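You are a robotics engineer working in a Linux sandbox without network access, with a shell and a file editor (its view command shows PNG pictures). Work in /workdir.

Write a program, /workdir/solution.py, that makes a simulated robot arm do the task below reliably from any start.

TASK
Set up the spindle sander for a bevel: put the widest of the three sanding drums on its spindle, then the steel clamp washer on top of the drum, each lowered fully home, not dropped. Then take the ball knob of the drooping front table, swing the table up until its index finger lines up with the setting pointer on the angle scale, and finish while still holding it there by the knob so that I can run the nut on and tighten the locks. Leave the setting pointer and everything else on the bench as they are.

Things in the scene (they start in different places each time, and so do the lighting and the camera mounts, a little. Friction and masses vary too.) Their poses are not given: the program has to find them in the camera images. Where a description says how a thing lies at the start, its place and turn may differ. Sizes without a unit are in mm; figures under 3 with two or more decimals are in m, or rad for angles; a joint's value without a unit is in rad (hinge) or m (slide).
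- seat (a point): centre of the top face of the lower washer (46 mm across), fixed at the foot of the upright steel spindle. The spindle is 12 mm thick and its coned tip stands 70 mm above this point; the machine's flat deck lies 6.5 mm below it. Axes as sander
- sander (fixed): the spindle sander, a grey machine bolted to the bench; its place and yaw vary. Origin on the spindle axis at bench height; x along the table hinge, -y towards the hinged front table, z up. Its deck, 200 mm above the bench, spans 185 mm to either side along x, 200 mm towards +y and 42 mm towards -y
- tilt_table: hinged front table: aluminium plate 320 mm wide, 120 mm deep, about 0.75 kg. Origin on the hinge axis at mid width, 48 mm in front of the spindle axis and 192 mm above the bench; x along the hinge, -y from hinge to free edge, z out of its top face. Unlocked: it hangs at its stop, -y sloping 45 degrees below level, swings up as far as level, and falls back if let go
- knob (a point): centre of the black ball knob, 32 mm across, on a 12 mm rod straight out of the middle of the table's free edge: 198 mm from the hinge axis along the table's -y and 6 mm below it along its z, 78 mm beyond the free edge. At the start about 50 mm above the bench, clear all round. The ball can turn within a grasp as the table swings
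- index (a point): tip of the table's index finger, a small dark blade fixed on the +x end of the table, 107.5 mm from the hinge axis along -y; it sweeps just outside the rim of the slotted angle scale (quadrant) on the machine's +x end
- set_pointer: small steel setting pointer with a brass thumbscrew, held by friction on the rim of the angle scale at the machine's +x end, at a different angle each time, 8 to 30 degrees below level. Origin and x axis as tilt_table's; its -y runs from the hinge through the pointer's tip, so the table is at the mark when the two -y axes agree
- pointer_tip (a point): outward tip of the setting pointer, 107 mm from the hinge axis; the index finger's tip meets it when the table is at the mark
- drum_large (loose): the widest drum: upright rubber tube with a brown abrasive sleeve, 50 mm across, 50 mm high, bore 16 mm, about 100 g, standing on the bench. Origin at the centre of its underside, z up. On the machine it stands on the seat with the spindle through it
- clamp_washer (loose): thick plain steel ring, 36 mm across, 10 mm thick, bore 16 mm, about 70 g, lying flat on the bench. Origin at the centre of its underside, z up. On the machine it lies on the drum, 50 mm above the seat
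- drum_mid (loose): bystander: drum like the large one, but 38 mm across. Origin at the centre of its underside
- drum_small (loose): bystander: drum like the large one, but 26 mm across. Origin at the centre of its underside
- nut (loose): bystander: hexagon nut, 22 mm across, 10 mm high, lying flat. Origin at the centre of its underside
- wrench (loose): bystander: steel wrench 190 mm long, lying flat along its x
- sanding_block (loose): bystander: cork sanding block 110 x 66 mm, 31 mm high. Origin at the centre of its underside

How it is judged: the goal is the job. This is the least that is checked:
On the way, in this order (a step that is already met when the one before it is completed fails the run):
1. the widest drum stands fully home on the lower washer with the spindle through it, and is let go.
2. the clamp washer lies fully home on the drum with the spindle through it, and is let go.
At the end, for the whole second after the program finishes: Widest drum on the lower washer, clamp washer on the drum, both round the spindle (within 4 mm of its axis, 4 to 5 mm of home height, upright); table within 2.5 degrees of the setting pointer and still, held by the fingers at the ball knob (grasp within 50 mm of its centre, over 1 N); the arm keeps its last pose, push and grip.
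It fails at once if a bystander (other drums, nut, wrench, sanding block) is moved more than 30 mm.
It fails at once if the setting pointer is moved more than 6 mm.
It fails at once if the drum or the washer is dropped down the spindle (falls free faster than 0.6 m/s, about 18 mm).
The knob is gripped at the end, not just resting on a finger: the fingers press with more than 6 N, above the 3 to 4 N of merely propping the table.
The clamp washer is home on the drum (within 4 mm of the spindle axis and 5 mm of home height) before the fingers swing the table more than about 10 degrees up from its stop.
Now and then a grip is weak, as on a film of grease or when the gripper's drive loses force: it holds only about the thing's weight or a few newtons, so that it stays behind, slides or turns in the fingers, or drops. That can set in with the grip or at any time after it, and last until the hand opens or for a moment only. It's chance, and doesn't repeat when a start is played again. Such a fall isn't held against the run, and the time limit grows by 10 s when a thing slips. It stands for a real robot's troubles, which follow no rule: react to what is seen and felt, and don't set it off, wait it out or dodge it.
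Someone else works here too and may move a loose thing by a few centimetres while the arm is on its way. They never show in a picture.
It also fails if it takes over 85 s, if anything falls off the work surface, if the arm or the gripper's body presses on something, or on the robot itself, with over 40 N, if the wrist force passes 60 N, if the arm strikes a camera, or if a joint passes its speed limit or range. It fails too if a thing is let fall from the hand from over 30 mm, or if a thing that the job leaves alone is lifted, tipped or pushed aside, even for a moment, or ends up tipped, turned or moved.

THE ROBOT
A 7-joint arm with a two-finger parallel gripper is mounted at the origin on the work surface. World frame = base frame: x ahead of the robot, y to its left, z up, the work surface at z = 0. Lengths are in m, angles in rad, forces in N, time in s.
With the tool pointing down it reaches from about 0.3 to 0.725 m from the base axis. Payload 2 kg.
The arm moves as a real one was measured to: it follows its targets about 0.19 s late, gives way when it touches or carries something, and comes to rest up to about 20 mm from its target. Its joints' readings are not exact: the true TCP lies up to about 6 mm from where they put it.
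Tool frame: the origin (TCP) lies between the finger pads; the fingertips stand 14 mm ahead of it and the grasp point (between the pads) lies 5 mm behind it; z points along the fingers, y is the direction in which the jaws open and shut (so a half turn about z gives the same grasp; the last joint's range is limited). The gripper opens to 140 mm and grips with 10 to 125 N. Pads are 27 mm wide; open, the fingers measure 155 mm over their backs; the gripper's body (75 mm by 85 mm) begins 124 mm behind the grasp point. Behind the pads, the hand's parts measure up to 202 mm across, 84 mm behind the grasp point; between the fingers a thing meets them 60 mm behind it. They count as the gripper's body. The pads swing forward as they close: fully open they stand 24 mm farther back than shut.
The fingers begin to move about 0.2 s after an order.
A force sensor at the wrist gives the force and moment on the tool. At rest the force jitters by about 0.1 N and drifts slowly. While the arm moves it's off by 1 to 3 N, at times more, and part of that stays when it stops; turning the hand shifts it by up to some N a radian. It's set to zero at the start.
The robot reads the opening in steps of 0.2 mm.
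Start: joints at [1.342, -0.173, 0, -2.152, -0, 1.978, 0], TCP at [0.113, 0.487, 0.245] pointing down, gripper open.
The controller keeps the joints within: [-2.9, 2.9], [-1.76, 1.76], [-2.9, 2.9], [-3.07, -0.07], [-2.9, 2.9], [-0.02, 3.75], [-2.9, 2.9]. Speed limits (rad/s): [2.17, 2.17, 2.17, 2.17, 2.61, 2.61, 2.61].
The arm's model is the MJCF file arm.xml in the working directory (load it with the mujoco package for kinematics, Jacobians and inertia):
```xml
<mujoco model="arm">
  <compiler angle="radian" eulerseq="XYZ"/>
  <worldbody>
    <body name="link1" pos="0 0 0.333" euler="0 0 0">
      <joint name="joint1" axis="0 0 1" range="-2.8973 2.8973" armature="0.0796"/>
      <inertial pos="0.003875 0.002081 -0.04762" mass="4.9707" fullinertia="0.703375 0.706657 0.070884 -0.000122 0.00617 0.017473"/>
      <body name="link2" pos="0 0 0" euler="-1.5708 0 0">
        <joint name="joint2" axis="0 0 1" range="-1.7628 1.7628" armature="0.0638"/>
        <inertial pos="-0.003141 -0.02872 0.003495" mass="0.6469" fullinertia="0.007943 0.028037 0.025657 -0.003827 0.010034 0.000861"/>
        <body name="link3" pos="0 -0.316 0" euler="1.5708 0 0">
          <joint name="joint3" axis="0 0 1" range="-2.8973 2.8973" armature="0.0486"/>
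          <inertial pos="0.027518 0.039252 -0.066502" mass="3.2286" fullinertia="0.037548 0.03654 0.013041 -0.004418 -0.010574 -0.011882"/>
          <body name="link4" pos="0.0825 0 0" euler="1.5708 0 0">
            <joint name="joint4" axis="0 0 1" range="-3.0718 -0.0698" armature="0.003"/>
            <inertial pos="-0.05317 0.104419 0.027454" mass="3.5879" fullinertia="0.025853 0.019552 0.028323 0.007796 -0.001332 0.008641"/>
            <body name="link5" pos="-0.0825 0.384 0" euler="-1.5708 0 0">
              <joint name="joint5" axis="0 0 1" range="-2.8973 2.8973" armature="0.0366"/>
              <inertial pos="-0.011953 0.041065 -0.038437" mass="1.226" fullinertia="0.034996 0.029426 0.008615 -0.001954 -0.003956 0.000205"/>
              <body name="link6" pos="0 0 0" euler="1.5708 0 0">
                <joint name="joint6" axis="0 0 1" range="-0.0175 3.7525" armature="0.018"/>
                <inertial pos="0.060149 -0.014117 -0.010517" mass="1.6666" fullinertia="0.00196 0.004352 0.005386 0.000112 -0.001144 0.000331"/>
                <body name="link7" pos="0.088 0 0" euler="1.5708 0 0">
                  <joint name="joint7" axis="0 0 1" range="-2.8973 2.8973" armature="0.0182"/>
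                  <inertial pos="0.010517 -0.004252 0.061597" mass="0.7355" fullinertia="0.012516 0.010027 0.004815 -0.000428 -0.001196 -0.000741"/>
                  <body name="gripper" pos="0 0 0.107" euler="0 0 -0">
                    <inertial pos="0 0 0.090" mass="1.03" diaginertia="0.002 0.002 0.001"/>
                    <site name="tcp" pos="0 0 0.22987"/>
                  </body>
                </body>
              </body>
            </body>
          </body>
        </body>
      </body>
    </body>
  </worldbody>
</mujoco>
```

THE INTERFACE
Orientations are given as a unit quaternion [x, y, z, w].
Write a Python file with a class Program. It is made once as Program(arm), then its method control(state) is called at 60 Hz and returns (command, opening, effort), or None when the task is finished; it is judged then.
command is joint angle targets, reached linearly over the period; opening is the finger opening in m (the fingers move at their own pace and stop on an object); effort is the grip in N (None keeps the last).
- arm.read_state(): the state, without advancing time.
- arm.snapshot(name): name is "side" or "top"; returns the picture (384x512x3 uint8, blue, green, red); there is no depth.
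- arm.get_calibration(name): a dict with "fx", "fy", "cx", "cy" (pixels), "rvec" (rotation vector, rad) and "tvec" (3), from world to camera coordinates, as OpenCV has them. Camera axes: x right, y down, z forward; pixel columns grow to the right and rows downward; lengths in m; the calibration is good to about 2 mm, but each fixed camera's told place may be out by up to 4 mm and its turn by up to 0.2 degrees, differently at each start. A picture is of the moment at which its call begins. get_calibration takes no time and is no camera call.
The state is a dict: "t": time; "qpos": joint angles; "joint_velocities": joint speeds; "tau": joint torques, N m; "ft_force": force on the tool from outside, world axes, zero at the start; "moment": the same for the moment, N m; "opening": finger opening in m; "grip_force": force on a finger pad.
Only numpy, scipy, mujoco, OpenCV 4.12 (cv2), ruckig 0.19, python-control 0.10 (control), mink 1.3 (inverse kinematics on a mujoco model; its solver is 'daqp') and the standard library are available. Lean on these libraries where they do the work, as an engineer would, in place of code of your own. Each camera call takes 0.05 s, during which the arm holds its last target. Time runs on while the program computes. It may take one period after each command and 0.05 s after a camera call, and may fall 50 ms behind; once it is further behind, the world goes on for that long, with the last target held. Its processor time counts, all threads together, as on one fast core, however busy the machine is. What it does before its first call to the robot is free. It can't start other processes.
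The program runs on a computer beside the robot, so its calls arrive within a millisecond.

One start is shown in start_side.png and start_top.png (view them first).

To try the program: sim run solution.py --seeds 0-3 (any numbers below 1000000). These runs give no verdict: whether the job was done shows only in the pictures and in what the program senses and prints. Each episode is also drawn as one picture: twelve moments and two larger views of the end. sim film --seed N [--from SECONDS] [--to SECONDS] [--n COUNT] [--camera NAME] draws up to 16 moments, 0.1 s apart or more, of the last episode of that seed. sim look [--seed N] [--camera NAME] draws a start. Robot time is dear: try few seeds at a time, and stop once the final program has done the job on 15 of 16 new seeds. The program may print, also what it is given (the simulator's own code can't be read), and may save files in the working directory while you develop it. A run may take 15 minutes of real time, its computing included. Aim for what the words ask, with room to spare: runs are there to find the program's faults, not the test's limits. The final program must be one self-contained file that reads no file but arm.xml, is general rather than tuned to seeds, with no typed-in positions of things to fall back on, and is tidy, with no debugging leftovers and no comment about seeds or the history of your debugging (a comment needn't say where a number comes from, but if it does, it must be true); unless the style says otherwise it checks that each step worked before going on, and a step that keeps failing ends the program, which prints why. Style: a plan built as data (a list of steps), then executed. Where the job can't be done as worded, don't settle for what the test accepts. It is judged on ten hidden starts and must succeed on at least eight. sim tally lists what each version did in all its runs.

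View /workdir/start_side.png

View /workdir/start_top.png

```bash
cd /workdir; ls -la; sim --help; sim run --help; sim look --help; sim film --help; nproc; python -V
```

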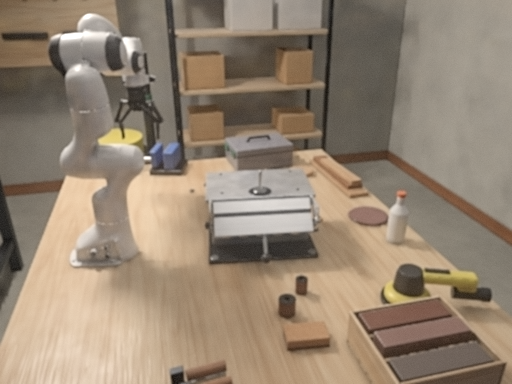

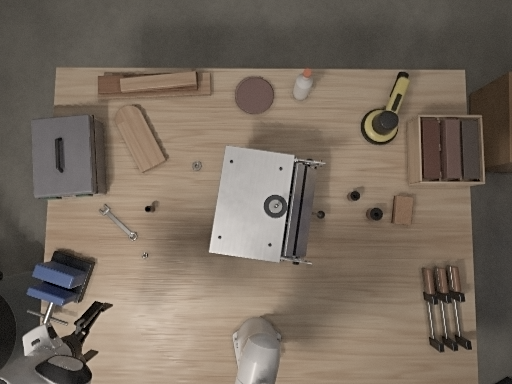

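```text
total 516
drwxr-xr-x  3 agent agent   4096 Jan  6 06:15 .
drwxr-xr-x 23 root  root    4096 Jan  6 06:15 ..
-rw-r--r--  1 agent agent   2537 Jan  1  1970 arm.xml
drwxr-xr-x  2 agent agent   4096 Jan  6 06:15 pics
-rw-r--r--  1 agent agent 256654 Jan  1  1970 start_side.png
-rw-r--r--  1 agent agent 253566 Jan  1  1970 start_top.png
usage: sim [-h] {run,look,film,tally} ...

positional arguments:
  {run,look,film,tally}

options:
  -h, --help            show this help message and exit
usage: sim run [-h] [--seeds SEEDS] [--film] program

positional arguments:
  program

options:
  -h, --help     show this help message and exit
  --seeds SEEDS
  --film
usage: sim look [-h] [--seed SEED] [--camera CAMERA]

options:
  -h, --help       show this help message and exit
  --seed SEED
  --camera CAMERA
usage: sim film [-h] [--seed SEED] [--from START] [--to STOP] [--n N]
                [--camera CAMERA]

options:
  -h, --help       show this help message and exit
  --seed SEED
  --from START
  --to STOP
  --n N
  --camera CAMERA
4
Python 3.13.15
```

```bash
cd /workdir; mkdir -p data; cat > grab.py <<'E'
import numpy as np, pickle, time, os, glob
class Program:
    def __init__(s, arm):
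        s.arm=arm
    def control(s, st):
        a=s.arm
        d={'st':st}
        for n in('side','top'):
            d[n]=[a.snapshot(n) for _ in range(4)]
            d[n+'_cal']=a.get_calibration(n)
        k=len(glob.glob('data/g*.pkl'))
        pickle.dump(d,open(f'data/g{k}.pkl','wb'))
        print(k,d['side_cal'],d['top_cal'],st)
        return None
E
sim run grab.py --seeds 0-3; ls data pics; sim look --seed 1; sim tally
```

```text
seed 0: ran (1.7 s)
  peaks (forces smoothed over 0.04 s; joint_speed as a share of its limit): {'wrist_N': 0.03, 'joint_speed': 0.0}
  printed:
    3 {'fx': 446.8490654414849, 'fy': 446.8490654414849, 'cx': 262.86767530312085, 'cy': 194.93166510401412, 'rvec': array([ 1.99081828, -0.25389513,  0.17664414]), 'tvec': array([-0.53144751,  0.17936051,  1.54041746])} {'fx': 320.0410841617483, 'fy': 320.0410841617483, 'cx': 256.44749020433727, 'cy': 190.29261114832, 'rvec': array([ 2.17722699, -2.18998895,  0.0862235 ]), 'tvec': array([-0.00188049,  0.55297276,  1.2369767 ])} {'t': 0.0, 'qpos': array([ 1.34199349e+00, -1.68340842e-01,  1.24642187e-05, -2.15198111e+00,
           -3.43694967e-07,  1.97842391e+00,  1.22812039e-05]), 'joint_velocities': array([-0.00127133, -0.00087779, -0.00074873, -0.00045418,  0.000717  ,
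            0.00236068,  0.00014465]), 'tau': array([ -0.05244519, -26.41484299,  -0.15566903,  24.39073655,
             0.64168379,   2.6934551 ,   0.0586944 ]), 'ft_force': array([0., 0., 0.]), 'moment': array([-0.00171657, -0.00111034, -0.002582  ]), 'grip_force': 0.0, 'opening': 0.139986}
seed 1: ran (1.7 s)
  peaks (forces smoothed over 0.04 s; joint_speed as a share of its limit): {'wrist_N': 0.03, 'joint_speed': 0.0}
  printed:
    0 {'fx': 446.8490654414849, 'fy': 446.8490654414849, 'cx': 262.86767530312085, 'cy': 194.93166510401412, 'rvec': array([ 1.99471351, -0.29165644,  0.15056195]), 'tvec': array([-0.51815879,  0.20209388,  1.53634363])} {'fx': 320.0410841617483, 'fy': 320.0410841617483, 'cx': 256.44749020433727, 'cy': 190.29261114832, 'rvec': array([ 2.15510581, -2.1991986 ,  0.09346863]), 'tvec': array([0.01853026, 0.55156582, 1.25545583])} {'t': 0.0, 'qpos': array([ 1.34200132e+00, -1.68333668e-01,  1.54703218e-06, -2.15198890e+00,
            1.86768871e-06,  1.97844461e+00, -3.19189876e-06]), 'joint_velocities': array([-0.00108262, -0.00039855,  0.00171332,  0.0006622 ,  0.00087898,
            0.00138114,  0.00051436]), 'tau': array([ -0.04497624, -26.35926687,  -0.12895155,  24.45689373,
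             0.69119031,   2.71480023,   0.05782423]), 'ft_force': array([0., 0., 0.]), 'moment': array([ 0.00254794, -0.00582958,  0.00172474]), 'grip_force': 0.0, 'opening': 0.139986}
seed 2: ran (1.7 s)
  peaks (forces smoothed over 0.04 s; joint_speed as a share of its limit): {'wrist_N': 0.03, 'joint_speed': 0.0}
  printed:
    1 {'fx': 446.8490654414849, 'fy': 446.8490654414849, 'cx': 262.86767530312085, 'cy': 194.93166510401412, 'rvec': array([ 2.01486468, -0.26717332,  0.18252331]), 'tvec': array([-0.53806948,  0.1810255 ,  1.54088105])} {'fx': 320.0410841617483, 'fy': 320.0410841617483, 'cx': 256.44749020433727, 'cy': 190.29261114832, 'rvec': array([ 2.20993617, -2.17490536,  0.11662254]), 'tvec': array([-0.01502697,  0.55488923,  1.2608961 ])} {'t': 0.0, 'qpos': array([ 1.34201186e+00, -1.68333400e-01,  6.58184413e-06, -2.15198184e+00,
           -6.64925659e-06,  1.97845089e+00,  2.02515965e-06]), 'joint_velocities': array([ 0.00082357,  0.00011633,  0.00109336, -0.00139497,  0.00071968,
            0.00072269,  0.00011546]), 'tau': array([-5.34478078e-02, -2.64102794e+01, -2.12014485e-01,  2.43901303e+01,
            6.56909463e-01,  2.69722697e+00, -1.41998194e-03]), 'ft_force': array([0., 0., 0.]), 'moment': array([ 0.00064169,  0.00334774, -0.00182331]), 'grip_force': 0.0, 'opening': 0.139986}
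seed 3: ran (1.7 s)
  peaks (forces smoothed over 0.04 s; joint_speed as a share of its limit): {'wrist_N': 0.03, 'joint_speed': 0.0}
  printed:
    2 {'fx': 446.8490654414849, 'fy': 446.8490654414849, 'cx': 262.86767530312085, 'cy': 194.93166510401412, 'rvec': array([ 1.99170815, -0.26276209,  0.18195822]), 'tvec': array([-0.5173179 ,  0.18510859,  1.52227558])} {'fx': 320.0410841617483, 'fy': 320.0410841617483, 'cx': 256.44749020433727, 'cy': 190.29261114832, 'rvec': array([ 2.21532344, -2.16477681,  0.04466249]), 'tvec': array([0.01132519, 0.5313427 , 1.27693406])} {'t': 0.0, 'qpos': array([ 1.34200427e+00, -1.68334808e-01, -1.23696272e-06, -2.15198273e+00,
            1.24036791e-05,  1.97844049e+00,  4.49362878e-06]), 'joint_velocities': array([ 1.49969130e-04,  3.71021538e-04,  6.53473016e-05, -1.09450929e-03,
            9.44765579e-05, -3.83582460e-04, -5.28286707e-05]), 'tau': array([ 2.97646009e-03, -2.63865465e+01, -1.82998795e-01,  2.43393753e+01,
            6.55464584e-01,  2.72948476e+00,  6.94232049e-02]), 'ft_force': array([0., 0., 0.]), 'moment': array([-0.00169577, -0.00235742, -0.00360491]), 'grip_force': 0.0, 'opening': 0.139986}
4 run
data:
g0.pkl
g1.pkl
g2.pkl
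g3.pkl

pics:
picture: /workdir/pics/look_1.png
version 1, grab.py: 4 runs, on seeds 0-3; peak wrist force 0 N, highest fall 0 mm, largest shift of a thing to be left alone 0 mm
The program as it stands hasn't run.
```

```bash
cd /workdir; cat > v.py <<'E'
import pickle,cv2,numpy as np
def load(k): return pickle.load(open(f'data/g{k}.pkl','rb'))
def proj(c,P):
    P=np.atleast_2d(P).astype(float);R=cv2.Rodrigues(c['rvec'])[0];X=P@R.T+c['tvec']
    return np.c_[c['fx']*X[:,0]/X[:,2]+c['cx'],c['fy']*X[:,1]/X[:,2]+c['cy']]
def up(im,x0,y0,x1,y1,s,it=cv2.INTER_CUBIC): return cv2.resize(im[y0:y1,x0:x1],None,fx=s,fy=s,interpolation=it)
if __name__=='__main__':
  rows=[]
  for k in range(4):
    d=load(k)
    for n in('side','top'):
        c=d[n+'_cal'];R=cv2.Rodrigues(c['rvec'])[0];print(n,-R.T@c['tvec'],np.std(np.array(d[n],float),0).mean())
    rows.append(np.hstack([d['side'][0],d['top'][0]]))
  cv2.imwrite('pics/a.png',np.vstack(rows))
  d=load(3)
  cv2.imwrite('pics/b.png',up(np.mean(d['side'],0).astype('u1'),180,150,350,360,6))
  cv2.imwrite('pics/c.png',up(np.mean(d['top'],0).astype('u1'),190,130,350,280,8))
E
python v.py
```

View /workdir/pics/a.png

View /workdir/pics/b.png

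View /workdir/pics/c.png

View /workdir/pics/look_1.png

```text
side [ 0.16469297 -1.39948775  0.82703839] 1.3205479520681194
top [0.44184529 0.00811492 1.29824669] 1.2309925783164433
side [ 0.16041311 -1.3967886   0.8484413 ] 1.4166065719162146
top [0.4515214  0.02602669 1.30132159] 1.4027343020393508
side [ 0.14477317 -1.39208745  0.81261257] 1.384573826389303
top [0.46478384 0.00910392 1.30265384] 1.25582887439516
side [ 0.16518207 -1.41402456  0.81286039] 1.4715156590763145
top [ 0.45687776 -0.00170266  1.2755993 ] 1.2168032812655067
```

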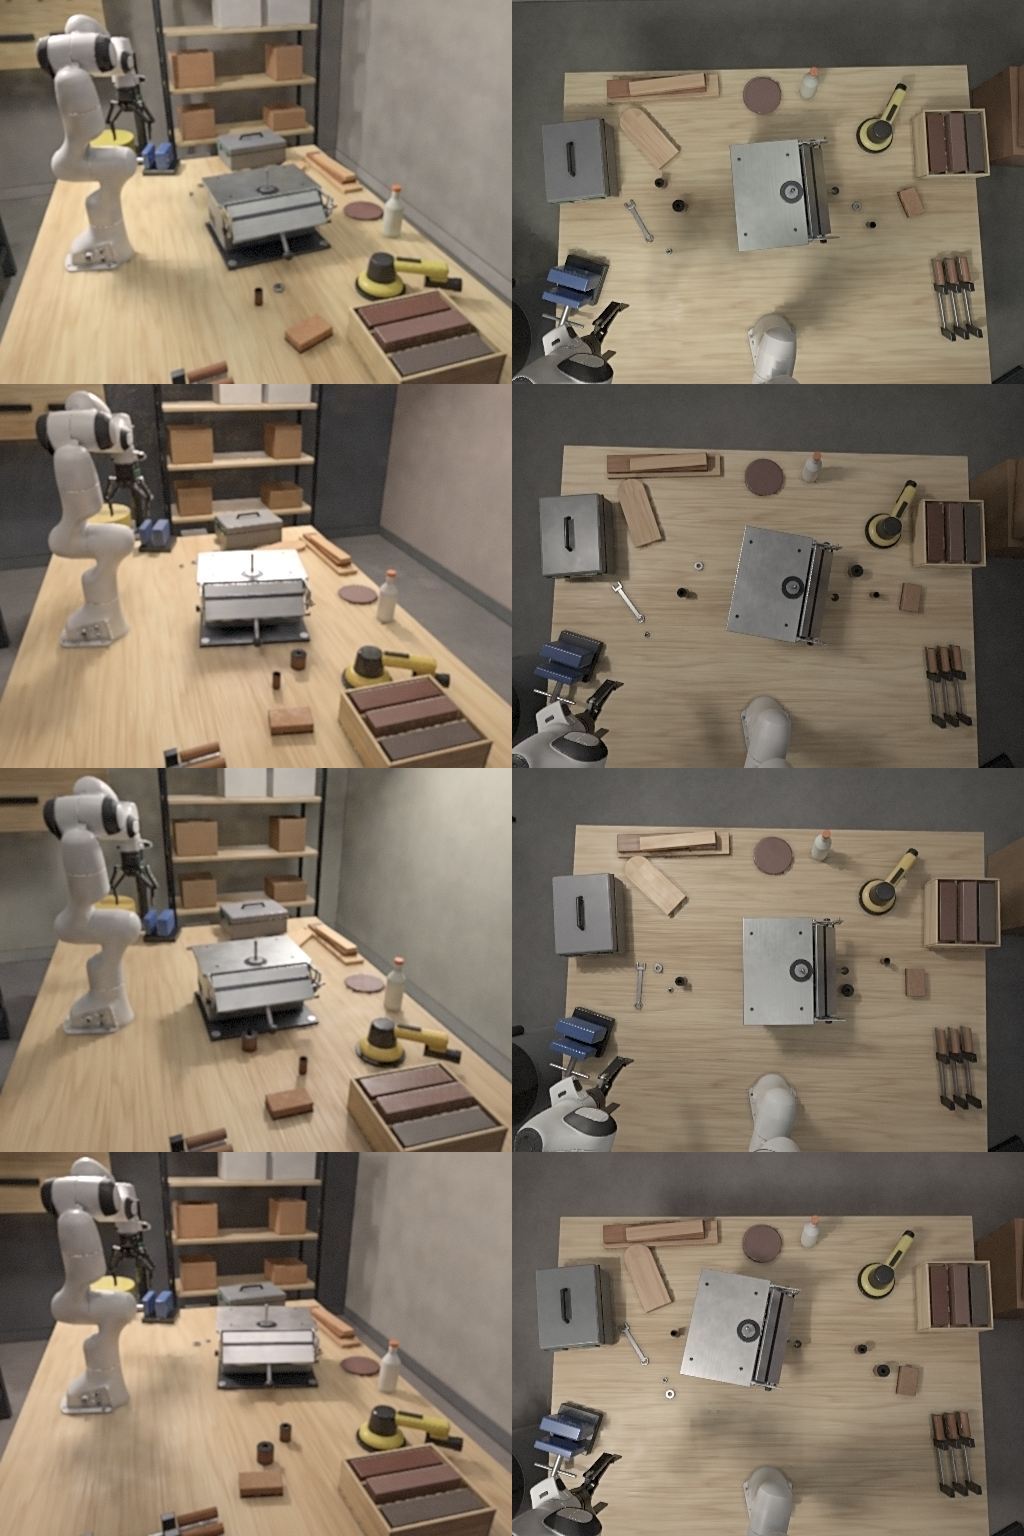

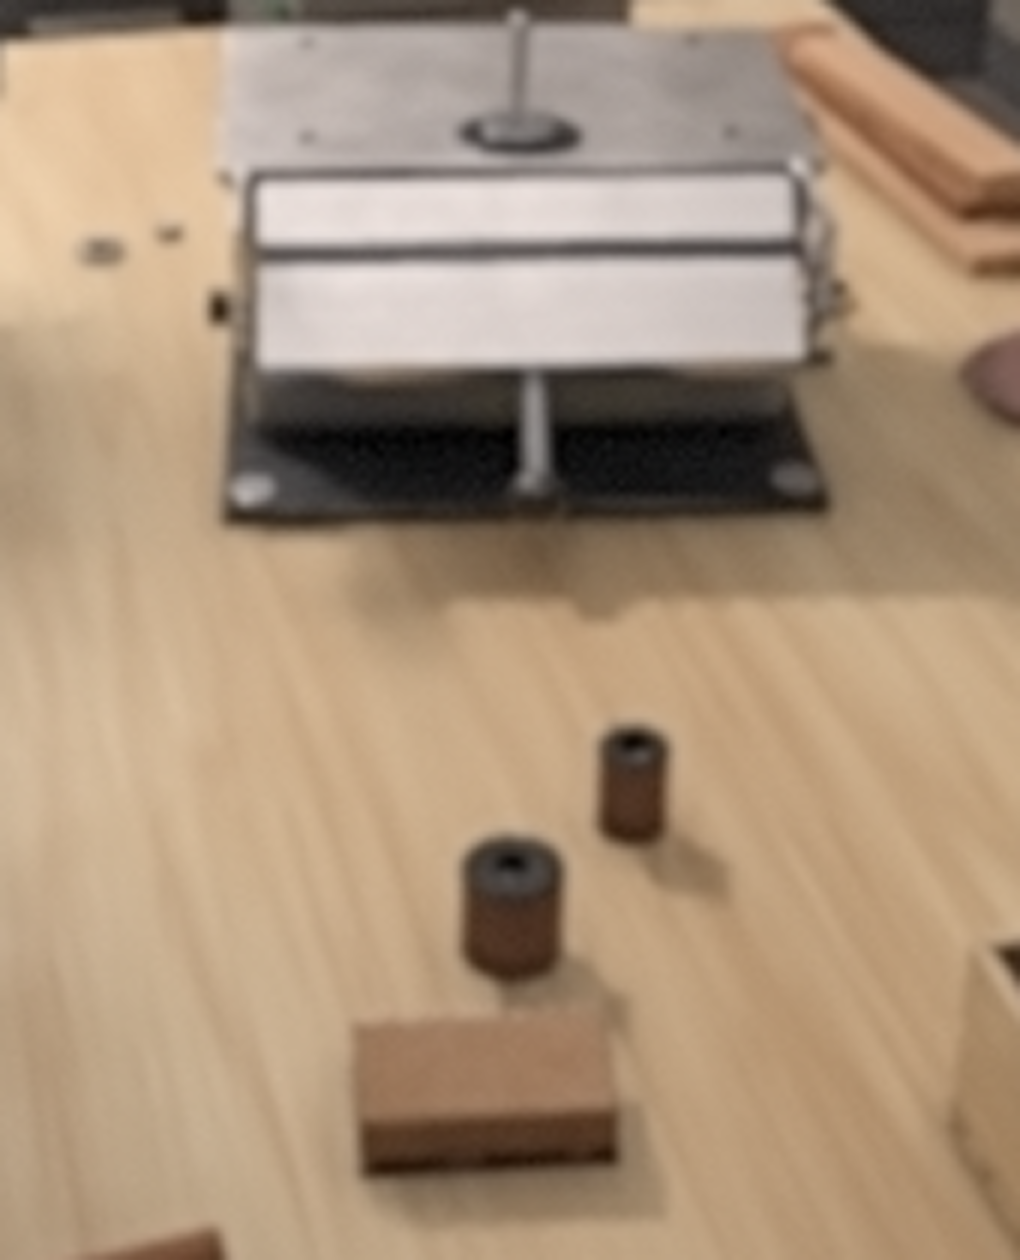

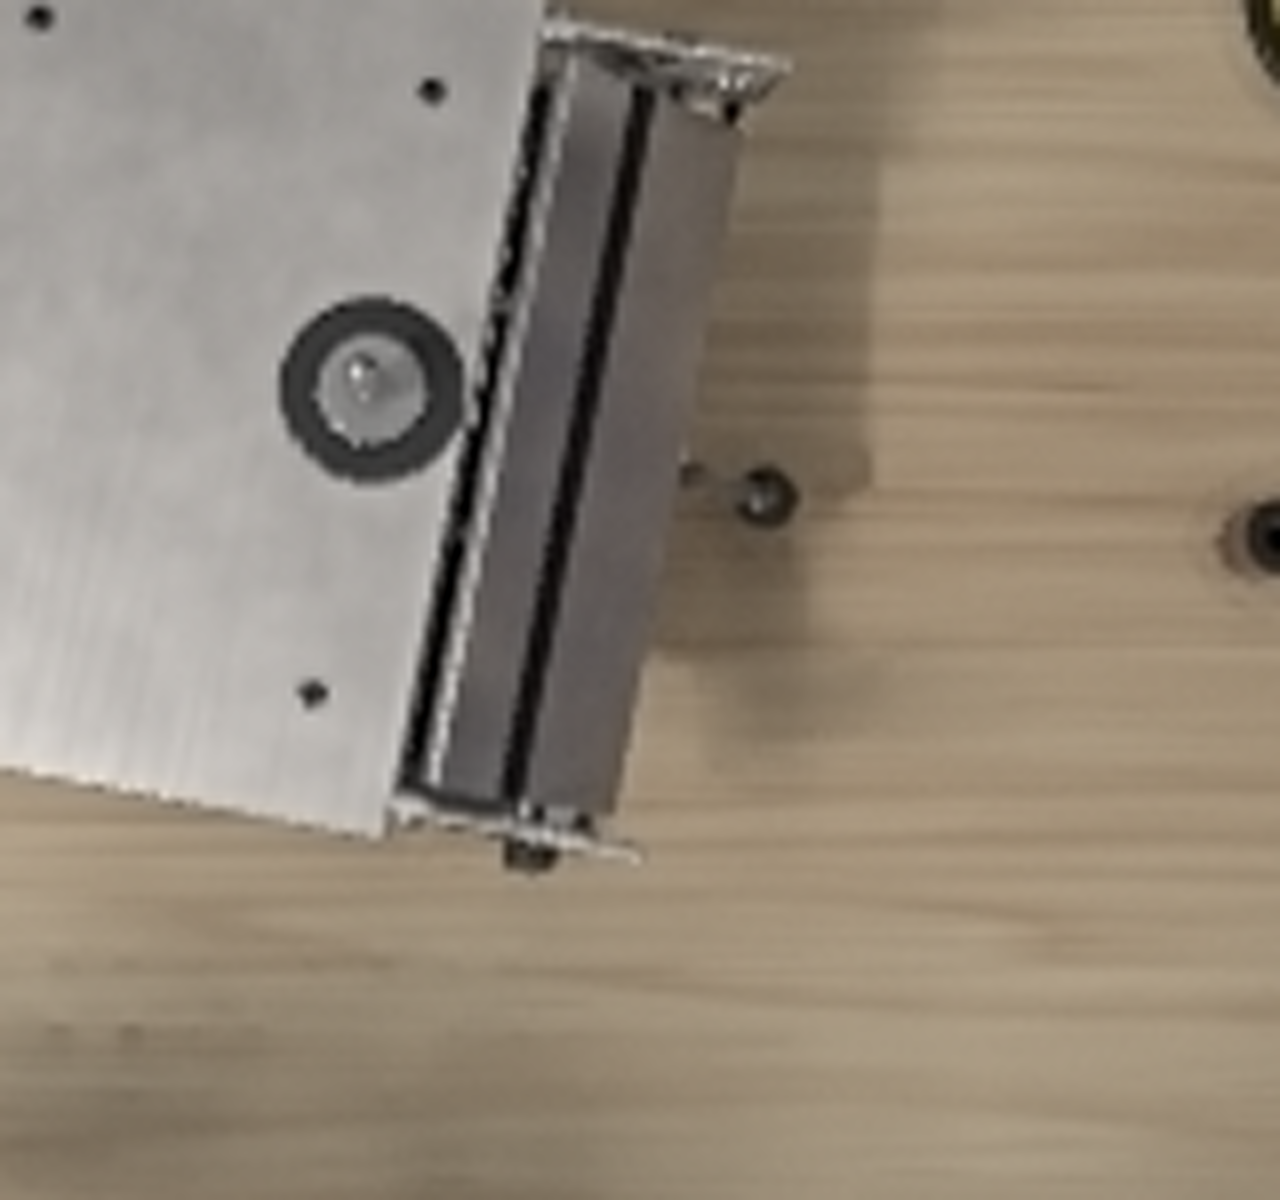

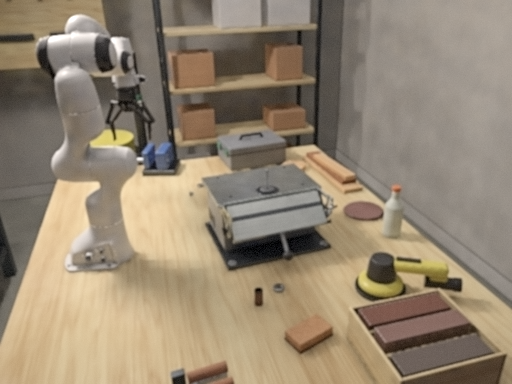

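```bash
cd /workdir; sim look --seed 1 --camera foo; sim film --seed 1 --camera foo; ls pics; cat > v2.py <<'E'
from v import *
cs=[((320,205),(820-512,145)),((308,595-384),(825-512,548-384)),((316,975-768),(830-512,922-768)),((315,1350-1152),(785-512,1290-1152))]
rows=[]
for k in range(4):
    d=load(k);r=[]
    for n,(x,y) in zip(('side','top'),cs[k]):
        im=np.mean(d[n],0).astype('u1')
        r.append(up(im,x-22,y-18-(4 if n=='side' else 0),x+22,y+18-(4 if n=='side' else 0),11))
    rows.append(np.hstack(r))
cv2.imwrite('pics/a.png',np.vstack(rows))
E
python v2.py
```

View /workdir/pics/a.png

```text
a.png
b.png
c.png
look_1.png
refused: cameras: side, top
refused: cameras: side, top
```

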